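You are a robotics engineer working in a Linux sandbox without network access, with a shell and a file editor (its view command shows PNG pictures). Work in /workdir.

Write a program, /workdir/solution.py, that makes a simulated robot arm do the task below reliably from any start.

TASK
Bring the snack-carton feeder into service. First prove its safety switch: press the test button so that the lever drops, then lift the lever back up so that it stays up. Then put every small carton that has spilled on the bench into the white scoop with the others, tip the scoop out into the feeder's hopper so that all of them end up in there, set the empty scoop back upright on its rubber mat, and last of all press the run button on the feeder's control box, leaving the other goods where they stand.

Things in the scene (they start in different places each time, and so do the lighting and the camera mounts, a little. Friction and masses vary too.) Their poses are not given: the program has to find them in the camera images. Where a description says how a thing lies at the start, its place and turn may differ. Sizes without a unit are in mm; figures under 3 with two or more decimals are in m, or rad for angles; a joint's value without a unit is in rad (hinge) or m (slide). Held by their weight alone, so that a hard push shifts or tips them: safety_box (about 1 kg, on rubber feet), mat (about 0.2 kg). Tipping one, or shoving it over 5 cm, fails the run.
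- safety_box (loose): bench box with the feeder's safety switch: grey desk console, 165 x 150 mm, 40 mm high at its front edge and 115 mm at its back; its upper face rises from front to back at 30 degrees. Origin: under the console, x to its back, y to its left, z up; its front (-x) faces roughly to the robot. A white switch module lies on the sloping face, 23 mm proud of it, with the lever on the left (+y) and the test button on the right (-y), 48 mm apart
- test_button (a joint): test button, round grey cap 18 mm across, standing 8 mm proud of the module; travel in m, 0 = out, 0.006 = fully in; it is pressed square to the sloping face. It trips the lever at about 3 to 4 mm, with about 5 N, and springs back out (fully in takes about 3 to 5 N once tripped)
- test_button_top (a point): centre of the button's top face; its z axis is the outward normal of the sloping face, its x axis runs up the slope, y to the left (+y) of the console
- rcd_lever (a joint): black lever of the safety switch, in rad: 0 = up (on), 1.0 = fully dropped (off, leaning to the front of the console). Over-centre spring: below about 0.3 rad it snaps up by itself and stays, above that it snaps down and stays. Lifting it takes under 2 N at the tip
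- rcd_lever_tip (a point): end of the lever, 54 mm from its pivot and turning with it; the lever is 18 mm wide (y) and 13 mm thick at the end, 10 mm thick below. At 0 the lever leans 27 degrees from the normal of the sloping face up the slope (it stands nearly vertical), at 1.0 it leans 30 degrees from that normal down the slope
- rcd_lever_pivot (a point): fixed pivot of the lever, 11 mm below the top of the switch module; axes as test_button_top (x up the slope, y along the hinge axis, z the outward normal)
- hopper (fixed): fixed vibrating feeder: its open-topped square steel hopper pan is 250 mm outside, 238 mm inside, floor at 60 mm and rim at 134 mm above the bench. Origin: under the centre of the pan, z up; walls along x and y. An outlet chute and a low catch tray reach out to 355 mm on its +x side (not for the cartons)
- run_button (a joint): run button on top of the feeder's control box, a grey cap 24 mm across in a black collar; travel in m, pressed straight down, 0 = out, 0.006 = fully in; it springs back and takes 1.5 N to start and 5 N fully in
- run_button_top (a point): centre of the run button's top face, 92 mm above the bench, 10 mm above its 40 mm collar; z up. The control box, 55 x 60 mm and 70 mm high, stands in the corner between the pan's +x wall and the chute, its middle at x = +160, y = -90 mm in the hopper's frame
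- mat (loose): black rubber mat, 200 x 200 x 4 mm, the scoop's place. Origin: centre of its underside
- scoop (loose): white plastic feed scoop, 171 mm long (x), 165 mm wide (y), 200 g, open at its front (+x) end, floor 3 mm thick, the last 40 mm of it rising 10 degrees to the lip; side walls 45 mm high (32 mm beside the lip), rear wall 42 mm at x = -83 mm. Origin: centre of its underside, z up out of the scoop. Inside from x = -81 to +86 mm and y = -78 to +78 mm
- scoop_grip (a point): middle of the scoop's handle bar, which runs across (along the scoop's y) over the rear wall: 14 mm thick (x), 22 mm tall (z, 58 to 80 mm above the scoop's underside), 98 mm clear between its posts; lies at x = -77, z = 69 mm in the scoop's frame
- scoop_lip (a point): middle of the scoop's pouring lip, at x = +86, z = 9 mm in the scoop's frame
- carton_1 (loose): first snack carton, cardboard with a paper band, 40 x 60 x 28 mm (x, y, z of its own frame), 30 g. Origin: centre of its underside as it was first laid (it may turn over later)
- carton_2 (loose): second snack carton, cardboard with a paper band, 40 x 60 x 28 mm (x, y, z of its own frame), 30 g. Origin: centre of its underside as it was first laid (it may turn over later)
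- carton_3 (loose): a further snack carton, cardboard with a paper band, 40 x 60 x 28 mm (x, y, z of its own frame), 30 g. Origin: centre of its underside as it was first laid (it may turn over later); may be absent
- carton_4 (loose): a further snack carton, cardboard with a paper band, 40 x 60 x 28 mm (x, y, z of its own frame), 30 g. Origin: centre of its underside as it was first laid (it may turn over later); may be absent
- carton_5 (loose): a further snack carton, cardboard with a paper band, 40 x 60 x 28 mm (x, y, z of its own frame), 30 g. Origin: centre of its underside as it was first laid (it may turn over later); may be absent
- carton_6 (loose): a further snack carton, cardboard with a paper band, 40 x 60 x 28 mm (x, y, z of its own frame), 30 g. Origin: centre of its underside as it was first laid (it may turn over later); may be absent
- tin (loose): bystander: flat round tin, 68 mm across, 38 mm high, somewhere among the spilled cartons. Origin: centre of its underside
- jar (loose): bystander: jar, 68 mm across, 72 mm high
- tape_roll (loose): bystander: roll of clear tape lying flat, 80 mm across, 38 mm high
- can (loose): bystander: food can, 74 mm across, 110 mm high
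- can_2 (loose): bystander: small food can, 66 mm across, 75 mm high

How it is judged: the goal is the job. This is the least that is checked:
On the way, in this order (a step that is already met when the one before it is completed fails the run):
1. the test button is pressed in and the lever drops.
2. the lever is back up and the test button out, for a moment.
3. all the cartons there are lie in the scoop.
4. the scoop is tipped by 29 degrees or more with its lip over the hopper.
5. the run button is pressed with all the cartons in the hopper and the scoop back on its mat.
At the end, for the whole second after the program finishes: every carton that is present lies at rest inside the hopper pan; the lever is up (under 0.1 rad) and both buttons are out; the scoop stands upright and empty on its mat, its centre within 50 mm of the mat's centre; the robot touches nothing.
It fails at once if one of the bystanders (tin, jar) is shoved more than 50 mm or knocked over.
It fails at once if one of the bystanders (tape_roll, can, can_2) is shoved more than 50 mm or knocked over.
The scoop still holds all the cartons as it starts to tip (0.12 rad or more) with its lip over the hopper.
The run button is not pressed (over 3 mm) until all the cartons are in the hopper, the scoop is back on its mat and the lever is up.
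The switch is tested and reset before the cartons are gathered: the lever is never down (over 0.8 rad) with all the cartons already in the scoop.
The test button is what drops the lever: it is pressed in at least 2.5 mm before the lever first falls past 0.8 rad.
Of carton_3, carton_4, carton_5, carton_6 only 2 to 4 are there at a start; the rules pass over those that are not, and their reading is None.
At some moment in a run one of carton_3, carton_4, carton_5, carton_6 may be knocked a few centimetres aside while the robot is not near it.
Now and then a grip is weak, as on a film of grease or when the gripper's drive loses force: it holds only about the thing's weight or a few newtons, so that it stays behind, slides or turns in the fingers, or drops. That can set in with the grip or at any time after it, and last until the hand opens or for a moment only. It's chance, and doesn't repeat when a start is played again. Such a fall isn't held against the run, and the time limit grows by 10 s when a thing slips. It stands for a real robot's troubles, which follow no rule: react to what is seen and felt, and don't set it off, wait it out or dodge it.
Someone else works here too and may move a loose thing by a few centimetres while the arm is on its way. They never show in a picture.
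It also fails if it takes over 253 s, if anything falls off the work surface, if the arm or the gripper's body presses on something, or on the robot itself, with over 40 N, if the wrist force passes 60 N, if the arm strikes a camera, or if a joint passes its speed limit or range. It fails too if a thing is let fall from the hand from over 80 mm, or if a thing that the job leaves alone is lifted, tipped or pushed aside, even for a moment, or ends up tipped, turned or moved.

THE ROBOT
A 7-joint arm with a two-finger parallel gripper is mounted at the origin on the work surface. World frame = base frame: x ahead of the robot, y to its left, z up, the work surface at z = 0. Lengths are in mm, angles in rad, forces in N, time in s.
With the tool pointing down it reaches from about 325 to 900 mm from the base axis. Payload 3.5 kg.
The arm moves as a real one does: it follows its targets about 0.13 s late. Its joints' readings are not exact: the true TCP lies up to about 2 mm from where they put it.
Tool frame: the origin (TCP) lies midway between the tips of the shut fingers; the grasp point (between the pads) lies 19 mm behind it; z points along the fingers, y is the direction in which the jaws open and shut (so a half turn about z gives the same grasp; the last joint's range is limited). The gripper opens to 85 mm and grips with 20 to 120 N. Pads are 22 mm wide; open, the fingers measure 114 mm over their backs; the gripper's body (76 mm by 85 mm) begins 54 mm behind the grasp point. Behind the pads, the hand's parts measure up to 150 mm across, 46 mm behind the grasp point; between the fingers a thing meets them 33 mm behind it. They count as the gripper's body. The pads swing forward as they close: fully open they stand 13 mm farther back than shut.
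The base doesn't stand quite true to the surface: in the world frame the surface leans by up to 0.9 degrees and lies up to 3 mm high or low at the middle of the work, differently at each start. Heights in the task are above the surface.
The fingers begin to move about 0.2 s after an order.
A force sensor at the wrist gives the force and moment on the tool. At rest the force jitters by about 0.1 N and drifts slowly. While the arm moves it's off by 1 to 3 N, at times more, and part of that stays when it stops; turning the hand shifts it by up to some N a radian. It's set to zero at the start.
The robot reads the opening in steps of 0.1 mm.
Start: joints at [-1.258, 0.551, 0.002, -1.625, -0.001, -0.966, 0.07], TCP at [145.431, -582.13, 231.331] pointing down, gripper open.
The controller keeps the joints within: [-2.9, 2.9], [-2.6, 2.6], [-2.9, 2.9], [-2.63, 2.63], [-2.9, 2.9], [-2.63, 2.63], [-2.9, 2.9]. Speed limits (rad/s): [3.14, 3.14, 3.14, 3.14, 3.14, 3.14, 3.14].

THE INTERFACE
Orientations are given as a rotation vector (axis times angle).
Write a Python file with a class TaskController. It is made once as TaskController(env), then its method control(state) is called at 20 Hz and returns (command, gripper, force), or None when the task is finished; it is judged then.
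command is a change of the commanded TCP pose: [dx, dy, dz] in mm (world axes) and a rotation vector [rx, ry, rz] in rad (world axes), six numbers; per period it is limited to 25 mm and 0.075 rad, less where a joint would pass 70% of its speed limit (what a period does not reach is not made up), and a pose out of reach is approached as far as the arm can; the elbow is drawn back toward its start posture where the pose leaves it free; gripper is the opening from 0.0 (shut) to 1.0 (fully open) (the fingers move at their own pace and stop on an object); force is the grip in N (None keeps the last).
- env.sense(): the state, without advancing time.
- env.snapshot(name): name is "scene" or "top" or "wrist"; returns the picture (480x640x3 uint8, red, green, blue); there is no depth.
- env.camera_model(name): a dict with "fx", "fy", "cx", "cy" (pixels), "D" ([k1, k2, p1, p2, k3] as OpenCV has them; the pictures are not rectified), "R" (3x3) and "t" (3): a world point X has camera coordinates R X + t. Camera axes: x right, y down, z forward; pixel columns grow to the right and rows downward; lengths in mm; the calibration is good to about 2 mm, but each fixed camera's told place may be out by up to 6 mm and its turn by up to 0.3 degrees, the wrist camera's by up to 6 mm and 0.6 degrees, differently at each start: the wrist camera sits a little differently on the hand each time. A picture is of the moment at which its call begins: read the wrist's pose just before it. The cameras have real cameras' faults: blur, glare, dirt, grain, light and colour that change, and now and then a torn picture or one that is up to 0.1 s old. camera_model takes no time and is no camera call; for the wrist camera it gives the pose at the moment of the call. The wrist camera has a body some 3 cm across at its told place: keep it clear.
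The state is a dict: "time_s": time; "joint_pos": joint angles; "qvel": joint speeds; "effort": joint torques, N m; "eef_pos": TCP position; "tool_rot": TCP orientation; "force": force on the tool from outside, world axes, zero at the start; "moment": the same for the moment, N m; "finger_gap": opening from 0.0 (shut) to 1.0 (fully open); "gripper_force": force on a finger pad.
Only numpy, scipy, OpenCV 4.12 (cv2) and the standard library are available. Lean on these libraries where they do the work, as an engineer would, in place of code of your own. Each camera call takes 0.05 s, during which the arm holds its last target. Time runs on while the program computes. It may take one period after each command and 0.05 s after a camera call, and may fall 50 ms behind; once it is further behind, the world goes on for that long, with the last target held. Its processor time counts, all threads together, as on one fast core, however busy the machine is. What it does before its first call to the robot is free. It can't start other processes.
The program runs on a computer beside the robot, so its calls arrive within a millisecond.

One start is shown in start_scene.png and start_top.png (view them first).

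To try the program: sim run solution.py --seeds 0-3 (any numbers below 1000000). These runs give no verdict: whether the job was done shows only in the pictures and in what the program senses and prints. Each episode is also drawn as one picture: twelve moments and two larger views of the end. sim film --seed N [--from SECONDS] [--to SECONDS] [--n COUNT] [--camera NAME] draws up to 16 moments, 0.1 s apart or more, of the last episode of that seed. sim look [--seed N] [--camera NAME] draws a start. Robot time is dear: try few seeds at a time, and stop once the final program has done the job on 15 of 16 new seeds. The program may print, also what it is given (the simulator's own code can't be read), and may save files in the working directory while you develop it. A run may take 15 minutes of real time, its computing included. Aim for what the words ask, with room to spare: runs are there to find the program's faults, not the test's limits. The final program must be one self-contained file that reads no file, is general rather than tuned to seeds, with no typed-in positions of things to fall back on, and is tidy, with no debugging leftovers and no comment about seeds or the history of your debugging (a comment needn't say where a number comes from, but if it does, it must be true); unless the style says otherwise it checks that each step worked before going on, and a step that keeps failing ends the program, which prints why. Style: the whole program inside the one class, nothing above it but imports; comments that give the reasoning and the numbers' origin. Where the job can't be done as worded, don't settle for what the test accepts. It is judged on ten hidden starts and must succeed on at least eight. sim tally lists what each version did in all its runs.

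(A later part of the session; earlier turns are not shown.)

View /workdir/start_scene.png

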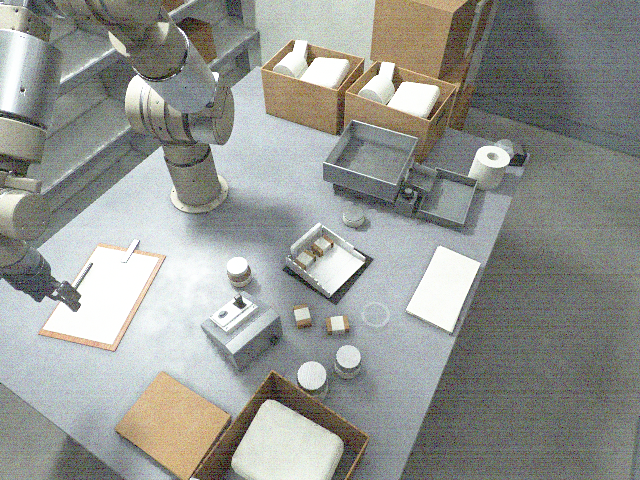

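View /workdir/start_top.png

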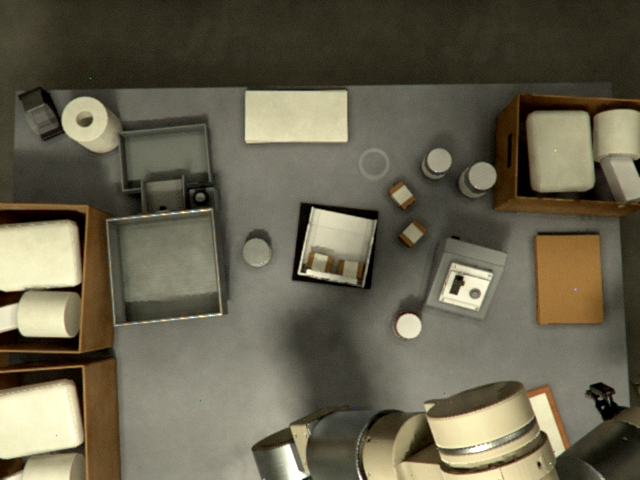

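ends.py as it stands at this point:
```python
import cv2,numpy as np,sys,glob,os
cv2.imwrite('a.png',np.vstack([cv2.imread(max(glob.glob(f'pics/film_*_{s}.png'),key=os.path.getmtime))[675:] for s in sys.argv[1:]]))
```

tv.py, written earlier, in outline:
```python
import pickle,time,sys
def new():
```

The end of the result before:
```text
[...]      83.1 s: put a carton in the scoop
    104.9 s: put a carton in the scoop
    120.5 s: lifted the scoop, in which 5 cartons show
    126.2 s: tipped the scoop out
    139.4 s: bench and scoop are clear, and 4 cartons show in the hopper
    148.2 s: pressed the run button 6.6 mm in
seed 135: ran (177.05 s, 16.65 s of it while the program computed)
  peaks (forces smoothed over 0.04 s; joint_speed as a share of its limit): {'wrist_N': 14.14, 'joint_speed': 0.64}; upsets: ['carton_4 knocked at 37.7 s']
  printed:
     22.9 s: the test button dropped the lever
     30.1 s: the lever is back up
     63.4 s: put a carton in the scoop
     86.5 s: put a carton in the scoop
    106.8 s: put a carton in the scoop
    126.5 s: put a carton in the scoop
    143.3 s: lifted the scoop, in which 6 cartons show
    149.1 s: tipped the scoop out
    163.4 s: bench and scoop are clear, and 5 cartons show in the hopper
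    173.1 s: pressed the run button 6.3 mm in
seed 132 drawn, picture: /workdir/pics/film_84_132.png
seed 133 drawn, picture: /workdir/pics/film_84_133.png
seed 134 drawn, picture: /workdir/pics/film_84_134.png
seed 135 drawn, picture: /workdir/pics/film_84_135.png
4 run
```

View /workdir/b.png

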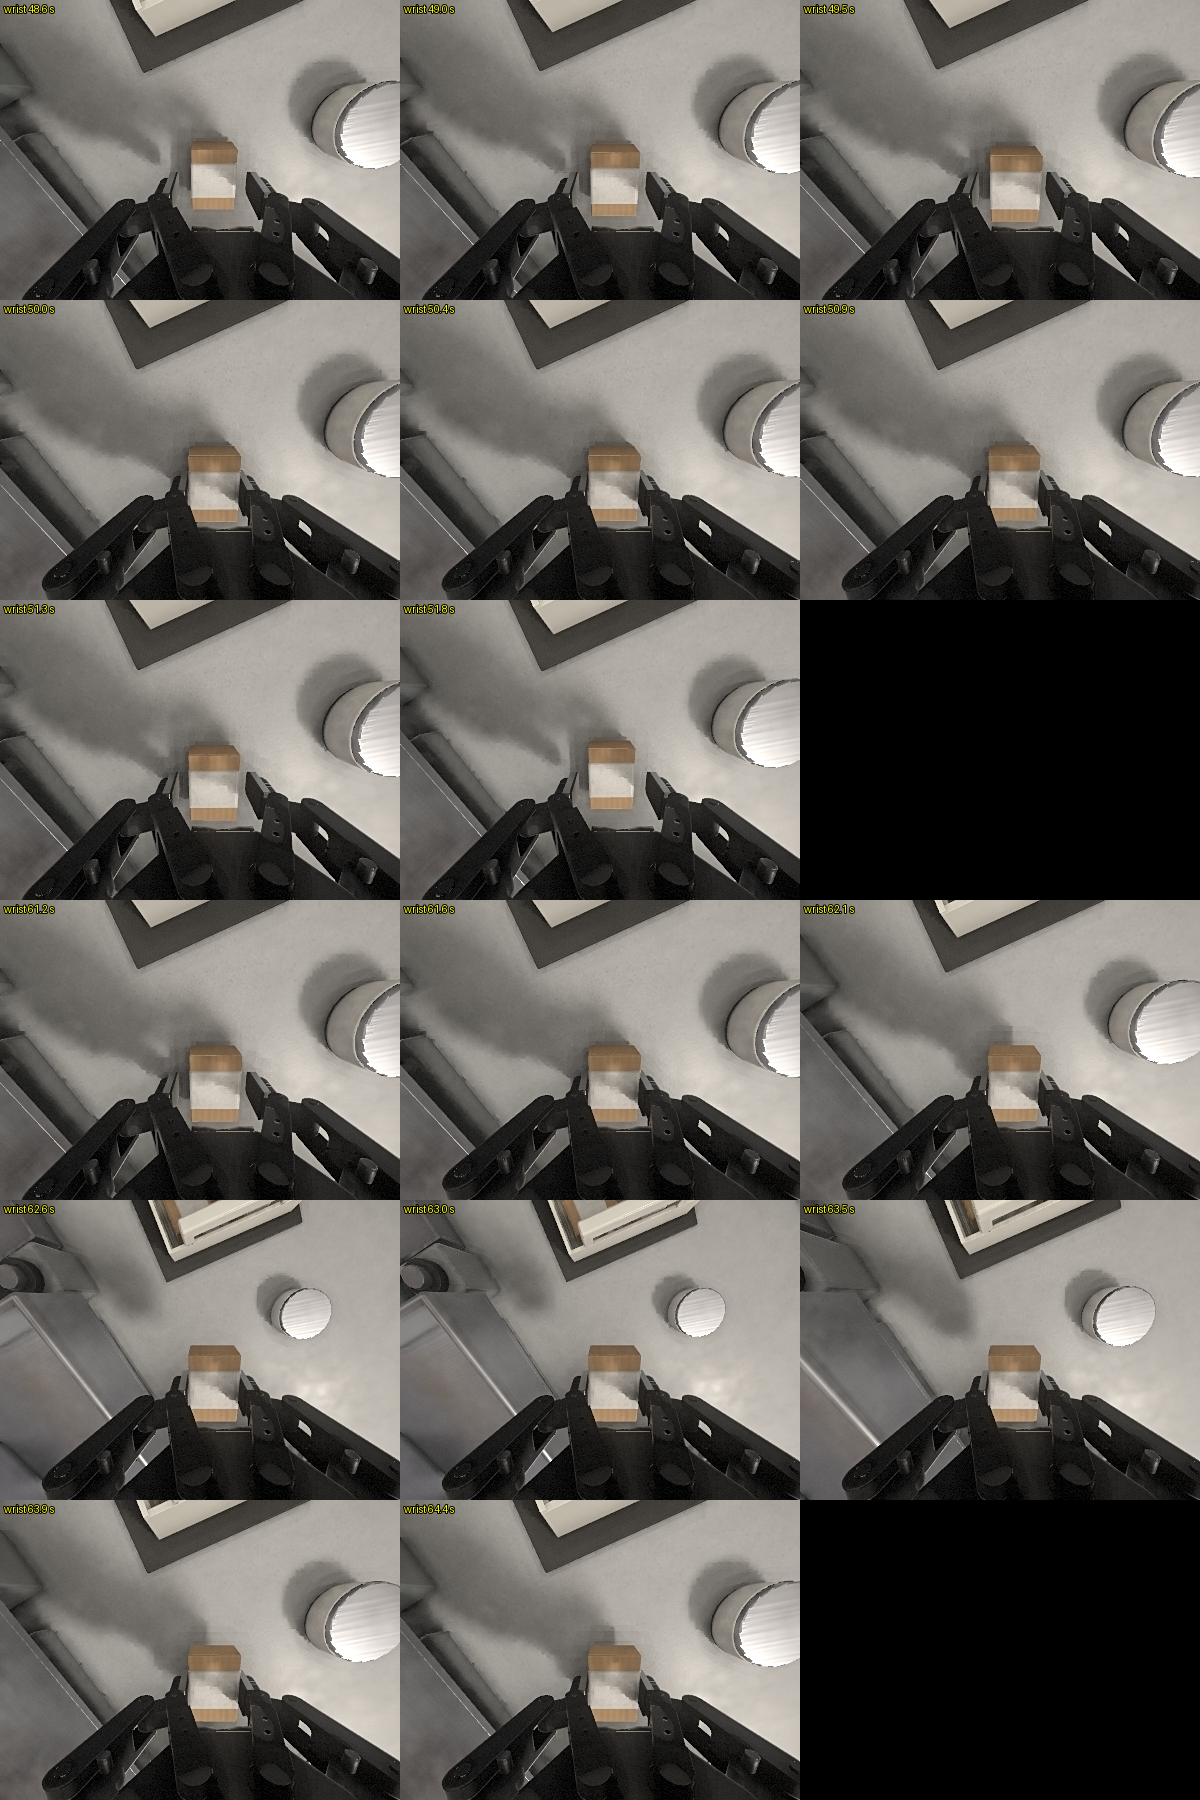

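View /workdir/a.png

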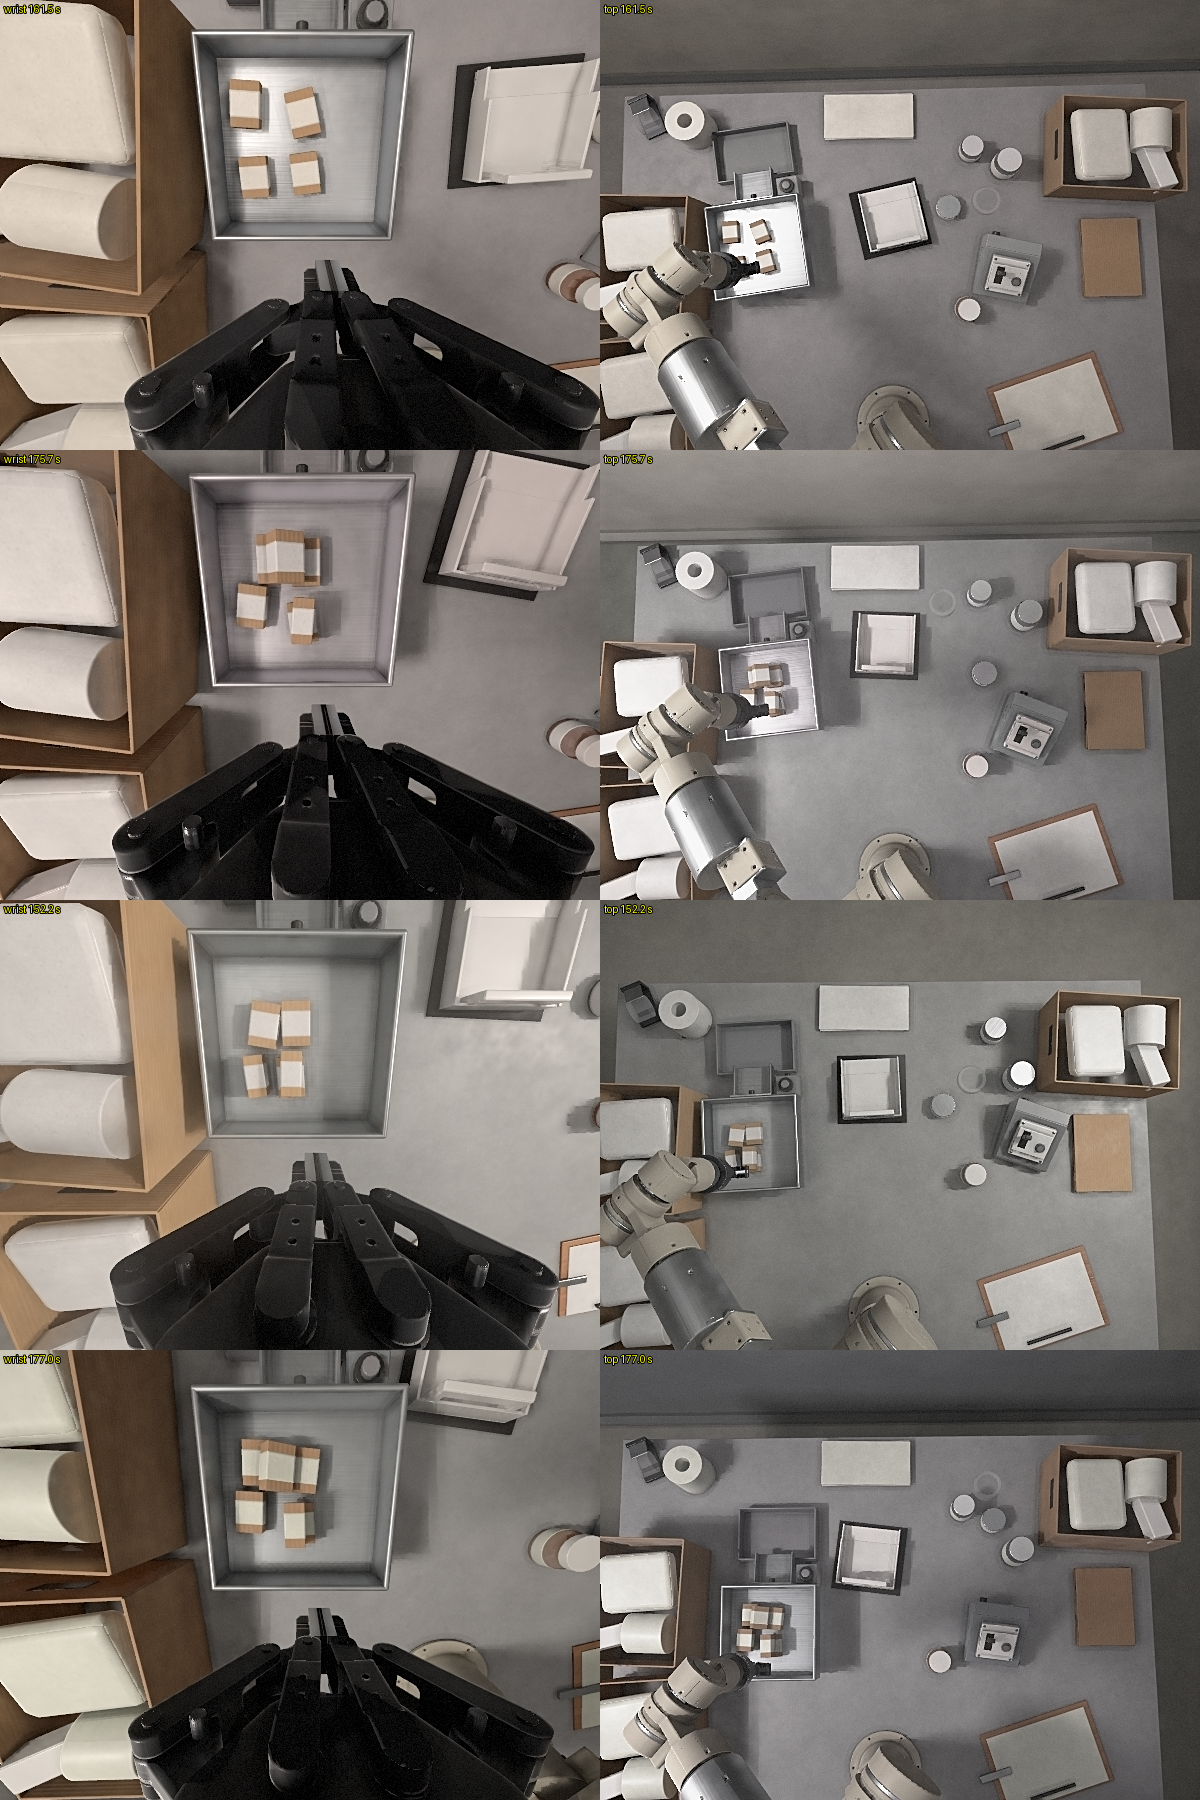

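```bash
cd /workdir && sim film --seed 132 --from 94 --to 112 --n 12 --camera wrist; cp $(ls -t pics/part*132.png|head -1) b.png; sim run solution.py --seeds 136-139 2>&1 | tee final/136.txt; python3 ends.py 136 137 138 139
```

View /workdir/b.png

View /workdir/a.png

```text
picture: /workdir/pics/part_10_132.png
seed 136: ran (125.67 s, 9.22 s of it while the program computed)
  peaks (forces smoothed over 0.04 s; joint_speed as a share of its limit): {'wrist_N': 12.37, 'joint_speed': 0.49}; upsets: ['carton_3 was moved 29 mm at 44.6 s', 'carton_4 knocked at 59.1 s']
  printed:
     22.8 s: the test button dropped the lever
     29.4 s: the lever is back up
     58.2 s: put a carton in the scoop
     76.2 s: put a carton in the scoop
     92.6 s: lifted the scoop, in which 4 cartons show
     98.6 s: tipped the scoop out
    114.1 s: bench and scoop are clear, and 4 cartons show in the hopper
    121.7 s: pressed the run button 6.2 mm in
seed 137: ran (189.97 s, 17.98 s of it while the program computed)
  peaks (forces smoothed over 0.04 s; joint_speed as a share of its limit): {'wrist_N': 13.51, 'joint_speed': 0.5}; upsets: ['carton_3 was moved 26 mm at 30.3 s', 'carton_4 knocked at 43.6 s']
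  printed:
     22.4 s: the test button dropped the lever
     29.2 s: the lever is back up
     47.2 s: the carton is not seen where it was
     67.0 s: put a carton in the scoop
     87.7 s: put a carton in the scoop
    108.9 s: put a carton in the scoop
    129.3 s: put a carton in the scoop
    144.1 s: the grip on the scoop is weak; gripping again
    158.0 s: lifted the scoop, in which 6 cartons show
    163.4 s: tipped the scoop out
    177.0 s: bench and scoop are clear, and 5 cartons show in the hopper
    186.0 s: pressed the run button 6.4 mm in
seed 138: ran (135.62 s, 11.32 s of it while the program computed)
  peaks (forces smoothed over 0.04 s; joint_speed as a share of its limit): {'wrist_N': 12.95, 'joint_speed': 0.53}; upsets: ['carton_4 knocked at 43.4 s']
  printed:
     22.6 s: the test button dropped the lever
     29.5 s: the lever is back up
     61.7 s: put a carton in the scoop
     84.9 s: put a carton in the scoop
    102.1 s: lifted the scoop, in which 4 cartons show
    108.1 s: tipped the scoop out
    123.5 s: bench and scoop are clear, and 4 cartons show in the hopper
    131.7 s: pressed the run button 6.4 mm in
seed 139: ran (122.53 s, 11.08 s of it while the program computed)
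  peaks (forces smoothed over 0.04 s; joint_speed as a share of its limit): {'wrist_N': 13.26, 'joint_speed': 0.5}; upsets: ['carton_6 knocked at 28.6 s']
  printed:
     22.5 s: the test button dropped the lever
     29.6 s: the lever is back up
     60.8 s: put a carton in the scoop
     83.3 s: put a carton in the scoop
    105.9 s: put a carton in the scoop
    120.2 s: giving up: there is no room for the carton in the scoop
seed 136 drawn, picture: /workdir/pics/film_88_136.png
seed 137 drawn, picture: /workdir/pics/film_88_137.png
seed 138 drawn, picture: /workdir/pics/film_88_138.png
seed 139 drawn, picture: /workdir/pics/film_88_139.png
4 run
```

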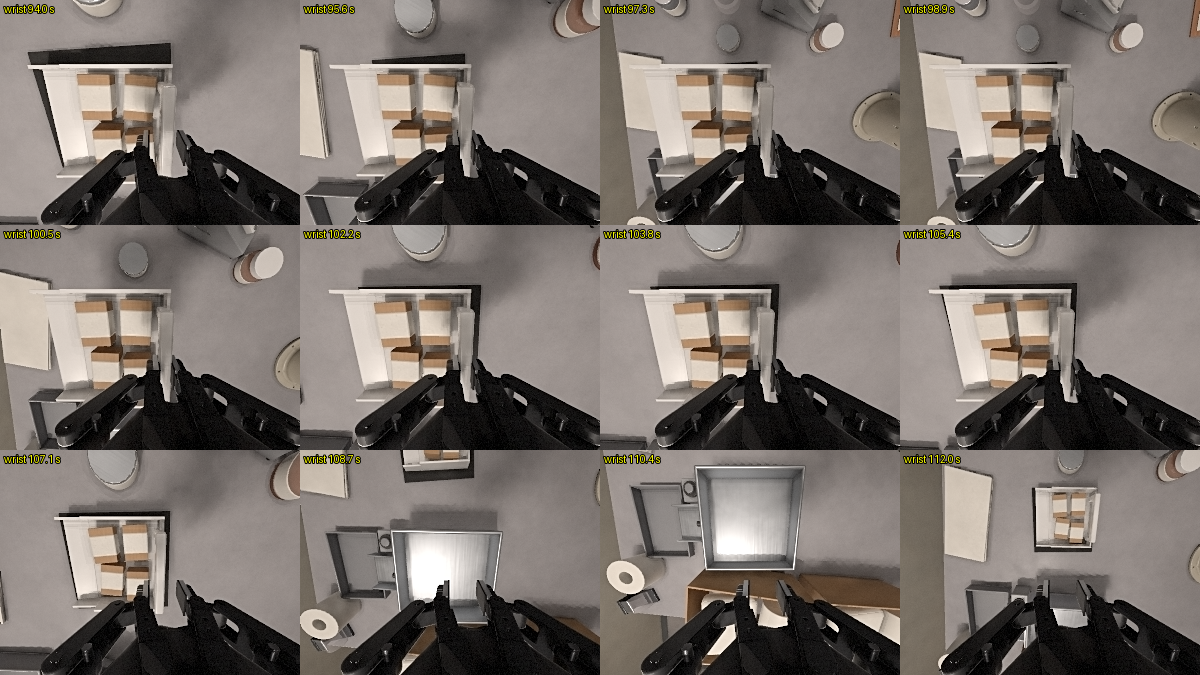

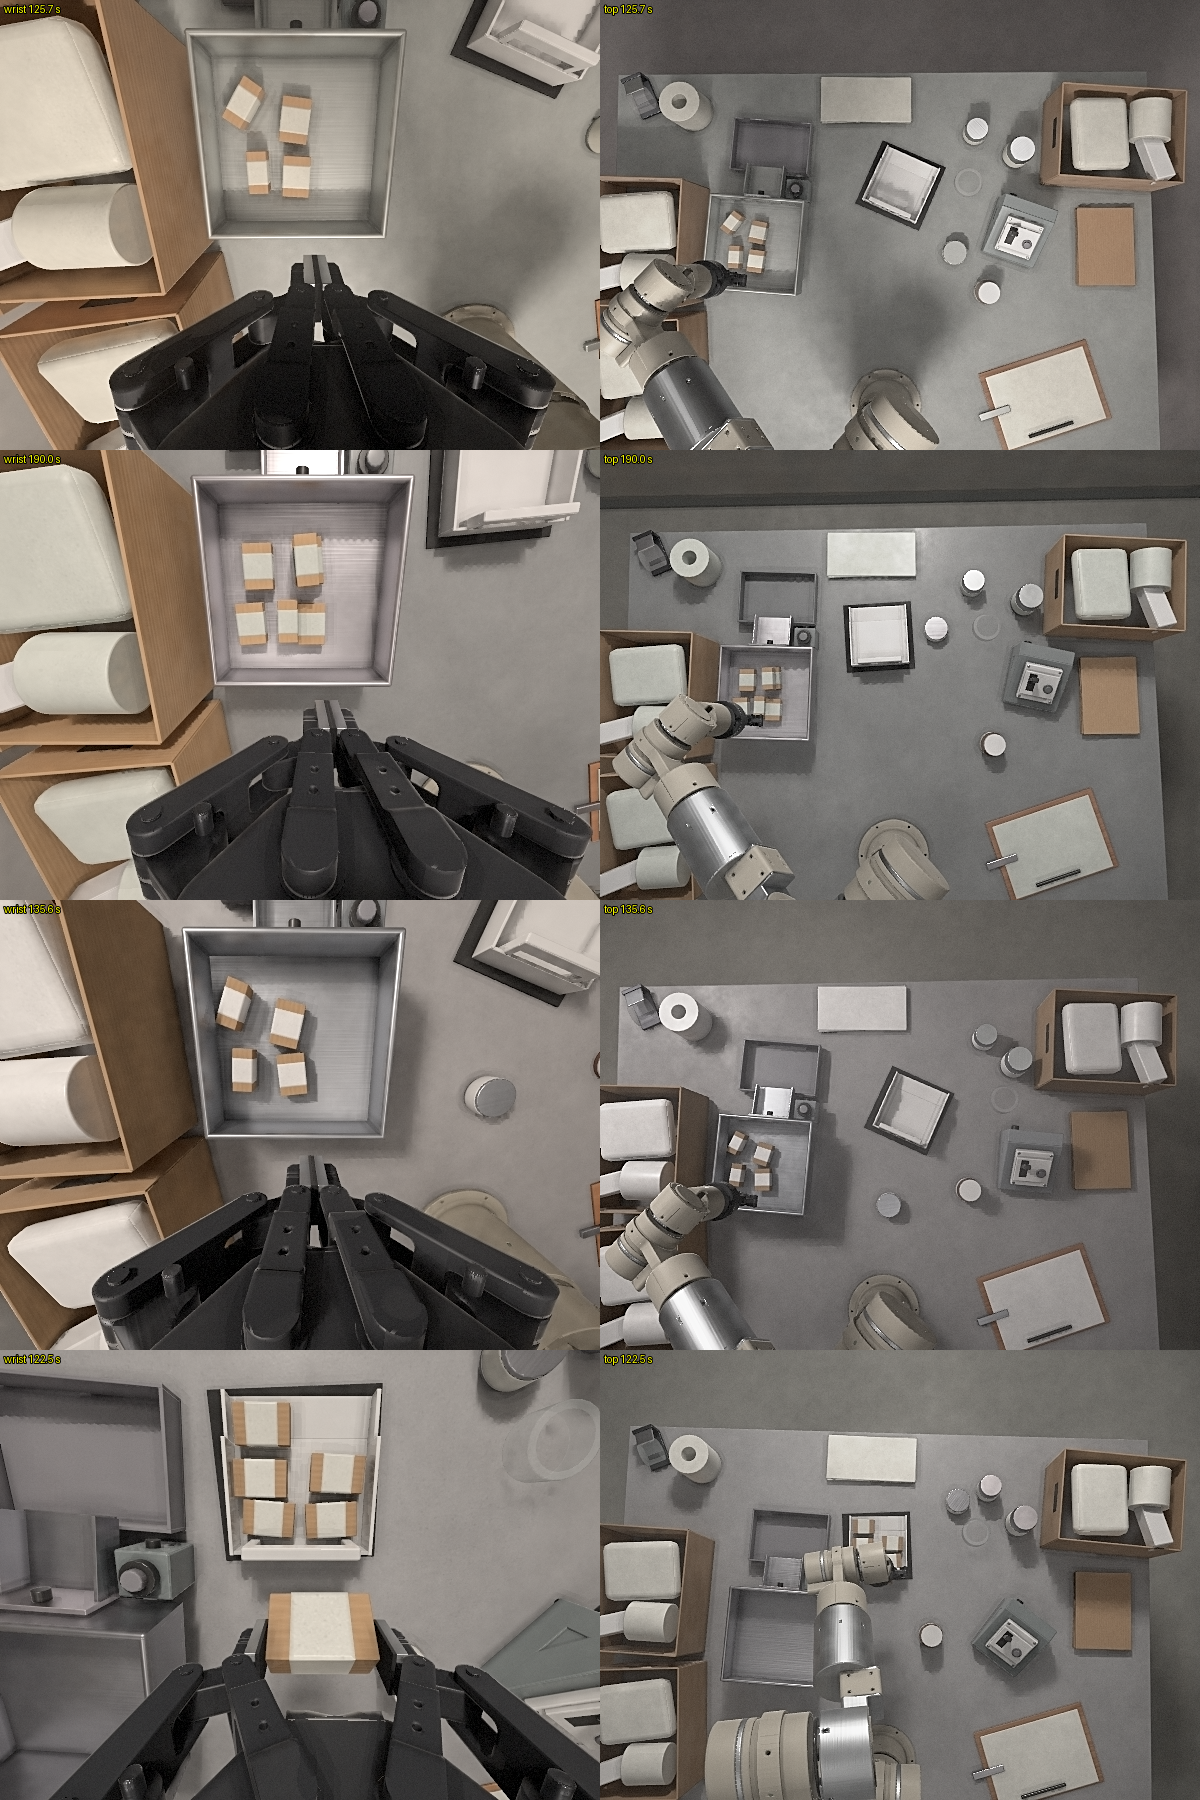

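```bash
cd /workdir && python3 - <<'E'
from tv import *
c=new()
for lean in (-.75,-.6,-.45,-.3,0,.3,.45,.6,.75):
    print(lean,[[bool(c.reachable(np.array([x,30,4.]),c.pointing_down(y,lean))) for y in (0,np.pi)] for x in (580,620)])
E
sim film --seed 139 --from 112 --to 119 --n 6 --camera scene >/dev/null; cp $(ls -t pics/part*139.png|head -1) b.png
for s in $(seq 124 139); do sim film --seed $s --n 2 --camera top >/dev/null; cp $(ls -t pics/part*_$s.png|head -1) final/se_$s.png; done
python3 - <<'E'
import cv2,numpy as np
o=[]
for s in range(124,140):
    im=cv2.imread(f'final/se_{s}.png',0); w=im.shape[1]//2; a,b=im[:,:w],im[:,w:2*w]; h=im.shape[0]
    d=np.dstack([b,b,a])[int(.17*h):int(.87*h),int(.3*w):int(.83*w)]; d=cv2.resize(d,(400,400)); cv2.putText(d,str(s),(4,390),0,.7,(0,255,255),2); o.append(d)
print(im.shape); cv2.imwrite('a.png',np.vstack([np.hstack(o[i:i+4]) for i in range(0,16,4)]))
E
md5sum solution.py; sim tally | tail -25; head -12 solution.py; grep -nciE "debug|pickle|open\(" solution.py
```

View /workdir/a.png

View /workdir/b.png

```text
-0.75 [[True, False], [True, False]]
-0.6 [[True, False], [True, False]]
-0.45 [[True, False], [True, False]]
-0.3 [[True, False], [True, False]]
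0 [[True, False], [True, False]]
0.3 [[True, False], [True, False]]
0.45 [[False, False], [False, False]]
0.6 [[False, False], [False, False]]
0.75 [[False, False], [False, False]]
(450, 1200)
9fc686fc8695c057e60fbf87fb7a3e18  solution.py
versions 1-14: 40 runs
version 15, solution.py: 12 runs, on seeds 100-111; peak wrist force 16 N, highest fall 28 mm, largest shift of a thing to be left alone 5 mm
version 16, dev.py: 1 runs, on seeds 110; peak wrist force 13 N, highest fall 0 mm, largest shift of a thing to be left alone 0 mm
version 17, dev.py: 1 runs, on seeds 110; peak wrist force 12 N, highest fall 0 mm, largest shift of a thing to be left alone 0 mm
version 18, dev.py: 1 runs, on seeds 108; peak wrist force 13 N, highest fall 14 mm, largest shift of a thing to be left alone 0 mm
version 19, solution.py: 4 runs, on seeds 112-115; peak wrist force 14 N, highest fall 28 mm, largest shift of a thing to be left alone 0 mm
version 20, dev.py: 1 runs, on seeds 113; peak wrist force 7 N, highest fall 2 mm, largest shift of a thing to be left alone 0 mm
version 21, solution.py: 1 runs, on seeds 114; peak wrist force 33 N, highest fall 30 mm, largest shift of a thing to be left alone 0 mm
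version 22, solution.py: 8 runs, on seeds 116-123; peak wrist force 14 N, highest fall 29 mm, largest shift of a thing to be left alone 0 mm
version 23, dev.py: 1 runs, on seeds 120; peak wrist force 1 N, highest fall 0 mm, largest shift of a thing to be left alone 0 mm
version 24, dev.py: 1 runs, on seeds 120; peak wrist force 12 N, highest fall 23 mm, largest shift of a thing to be left alone 0 mm
version 25, dev.py: 1 runs, on seeds 27; peak wrist force 12 N, highest fall 0 mm, largest shift of a thing to be left alone 0 mm
version 26, solution.py as it stands: 16 runs, on seeds 124-139; peak wrist force 14 N, highest fall 32 mm, largest shift of a thing to be left alone 1 mm
import itertools
from types import SimpleNamespace

import cv2
import numpy as np
from scipy.ndimage import map_coordinates
from scipy.optimize import least_squares
from scipy.spatial.transform import Rotation


class TaskController:
    """Tests the safety switch, gathers the cartons, pours them and starts the feeder.
0
```

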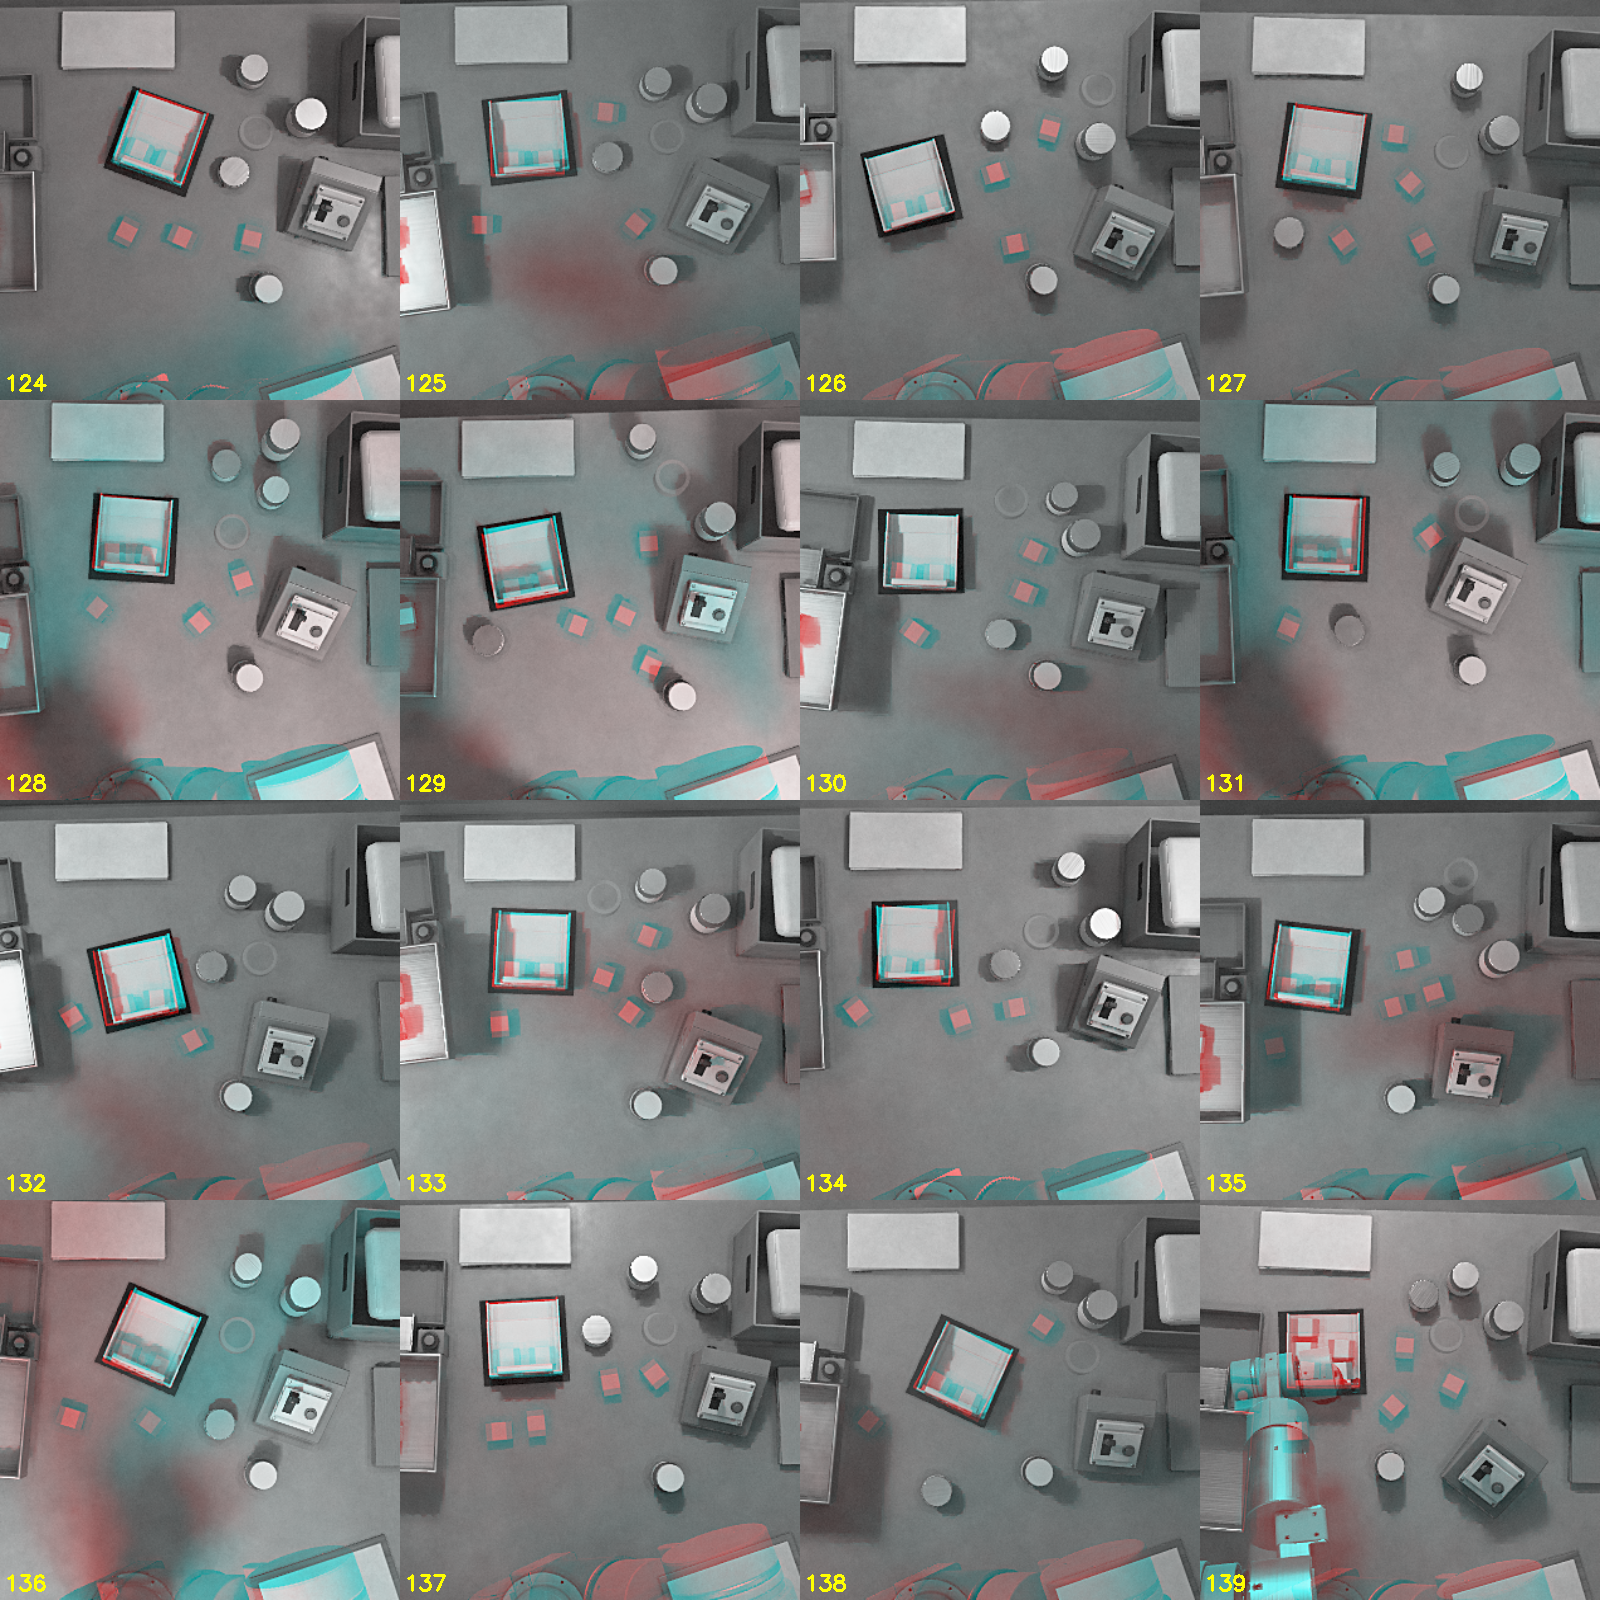

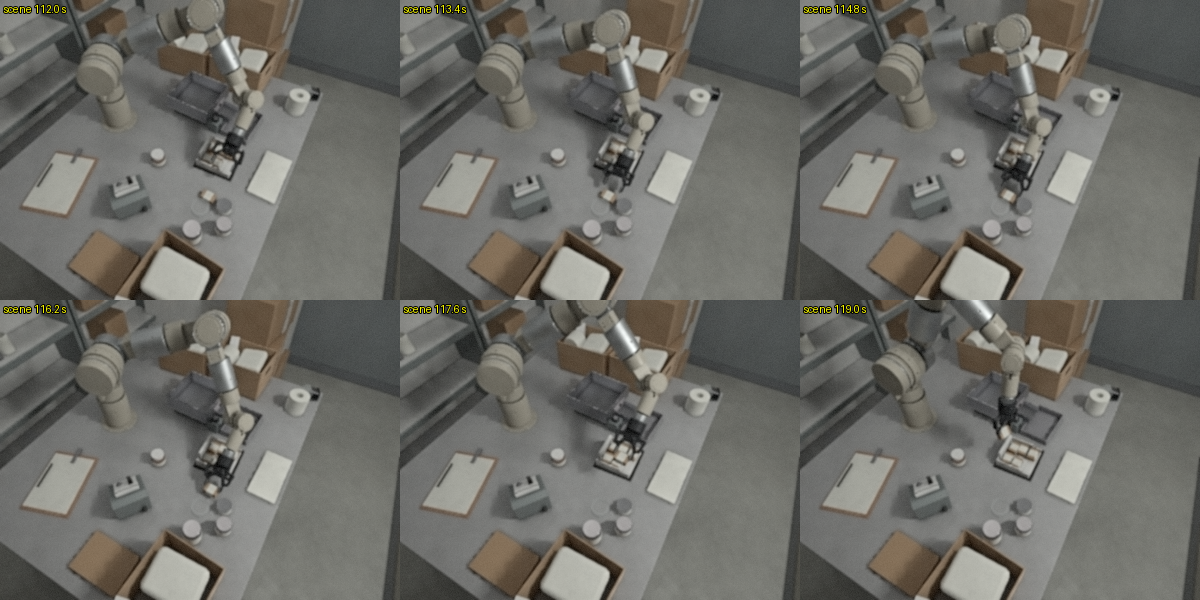

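```bash
cd /workdir && for s in 100 101 102 103 104 105 106 107 108 109 111; do sim film --seed $s --n 2 --camera top >/dev/null; cp $(ls -t pics/part*_$s.png|head -1) final/se_$s.png; done
sim film --seed 104 --from 0 --to 39 --n 2 --camera top >/dev/null; cp $(ls -t pics/part*_104.png|head -1) final/se_1040.png
python3 - <<'E'
import cv2,numpy as np
o=[]
for s in [*range(100,110),111,1040]:
    im=cv2.imread(f'final/se_{s}.png',0); w=im.shape[1]//2; a,b=im[:,:w].astype('f4'),im[:,w:2*w].astype('f4'); h=im.shape[0]
    e=a-b; e-=cv2.GaussianBlur(e,(0,0),5)
    d=np.clip(np.dstack([b-3*e,b-3*e,b+5*e]),0,255).astype('u1')[int(.17*h):int(.87*h),int(.3*w):int(.83*w)]; d=cv2.resize(d,(400,400)); cv2.putText(d,str(s),(4,390),0,.7,(0,255,255),2); o.append(d)
cv2.imwrite('a.png',np.vstack([np.hstack(o[i:i+4]) for i in range(0,12,4)]))
E
```

View /workdir/a.png

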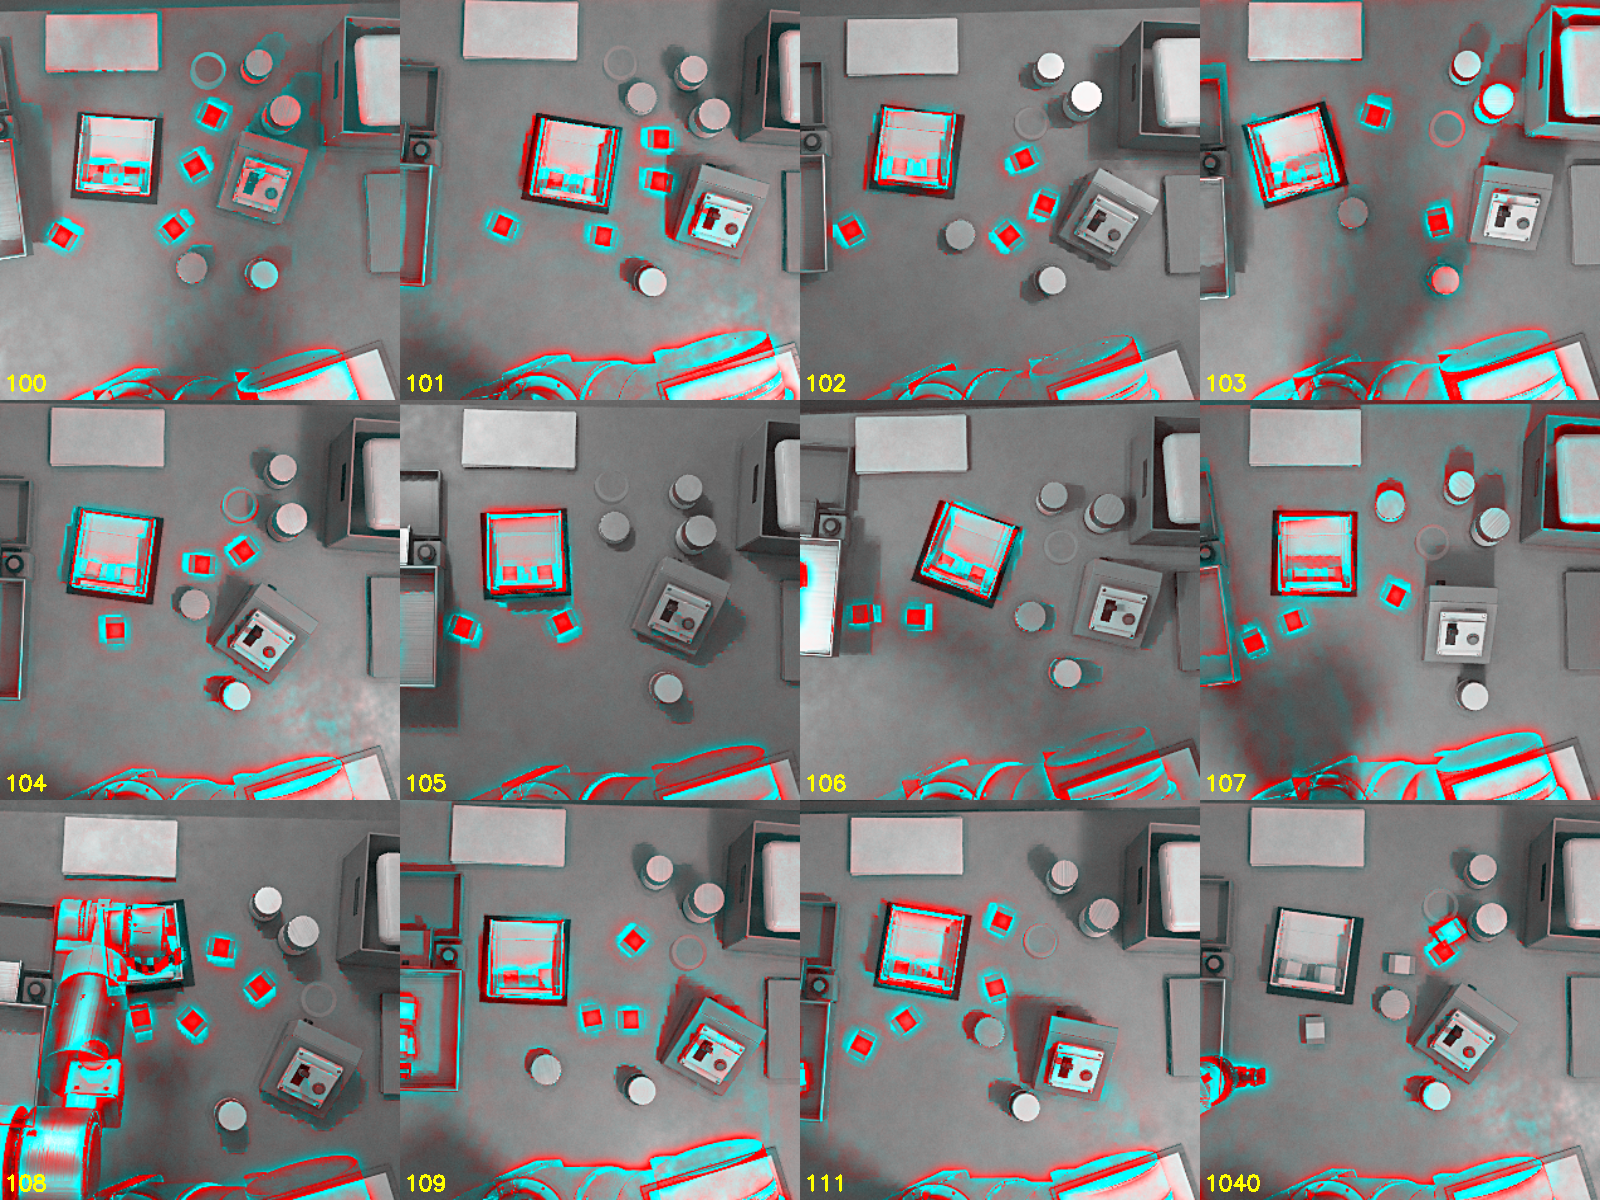

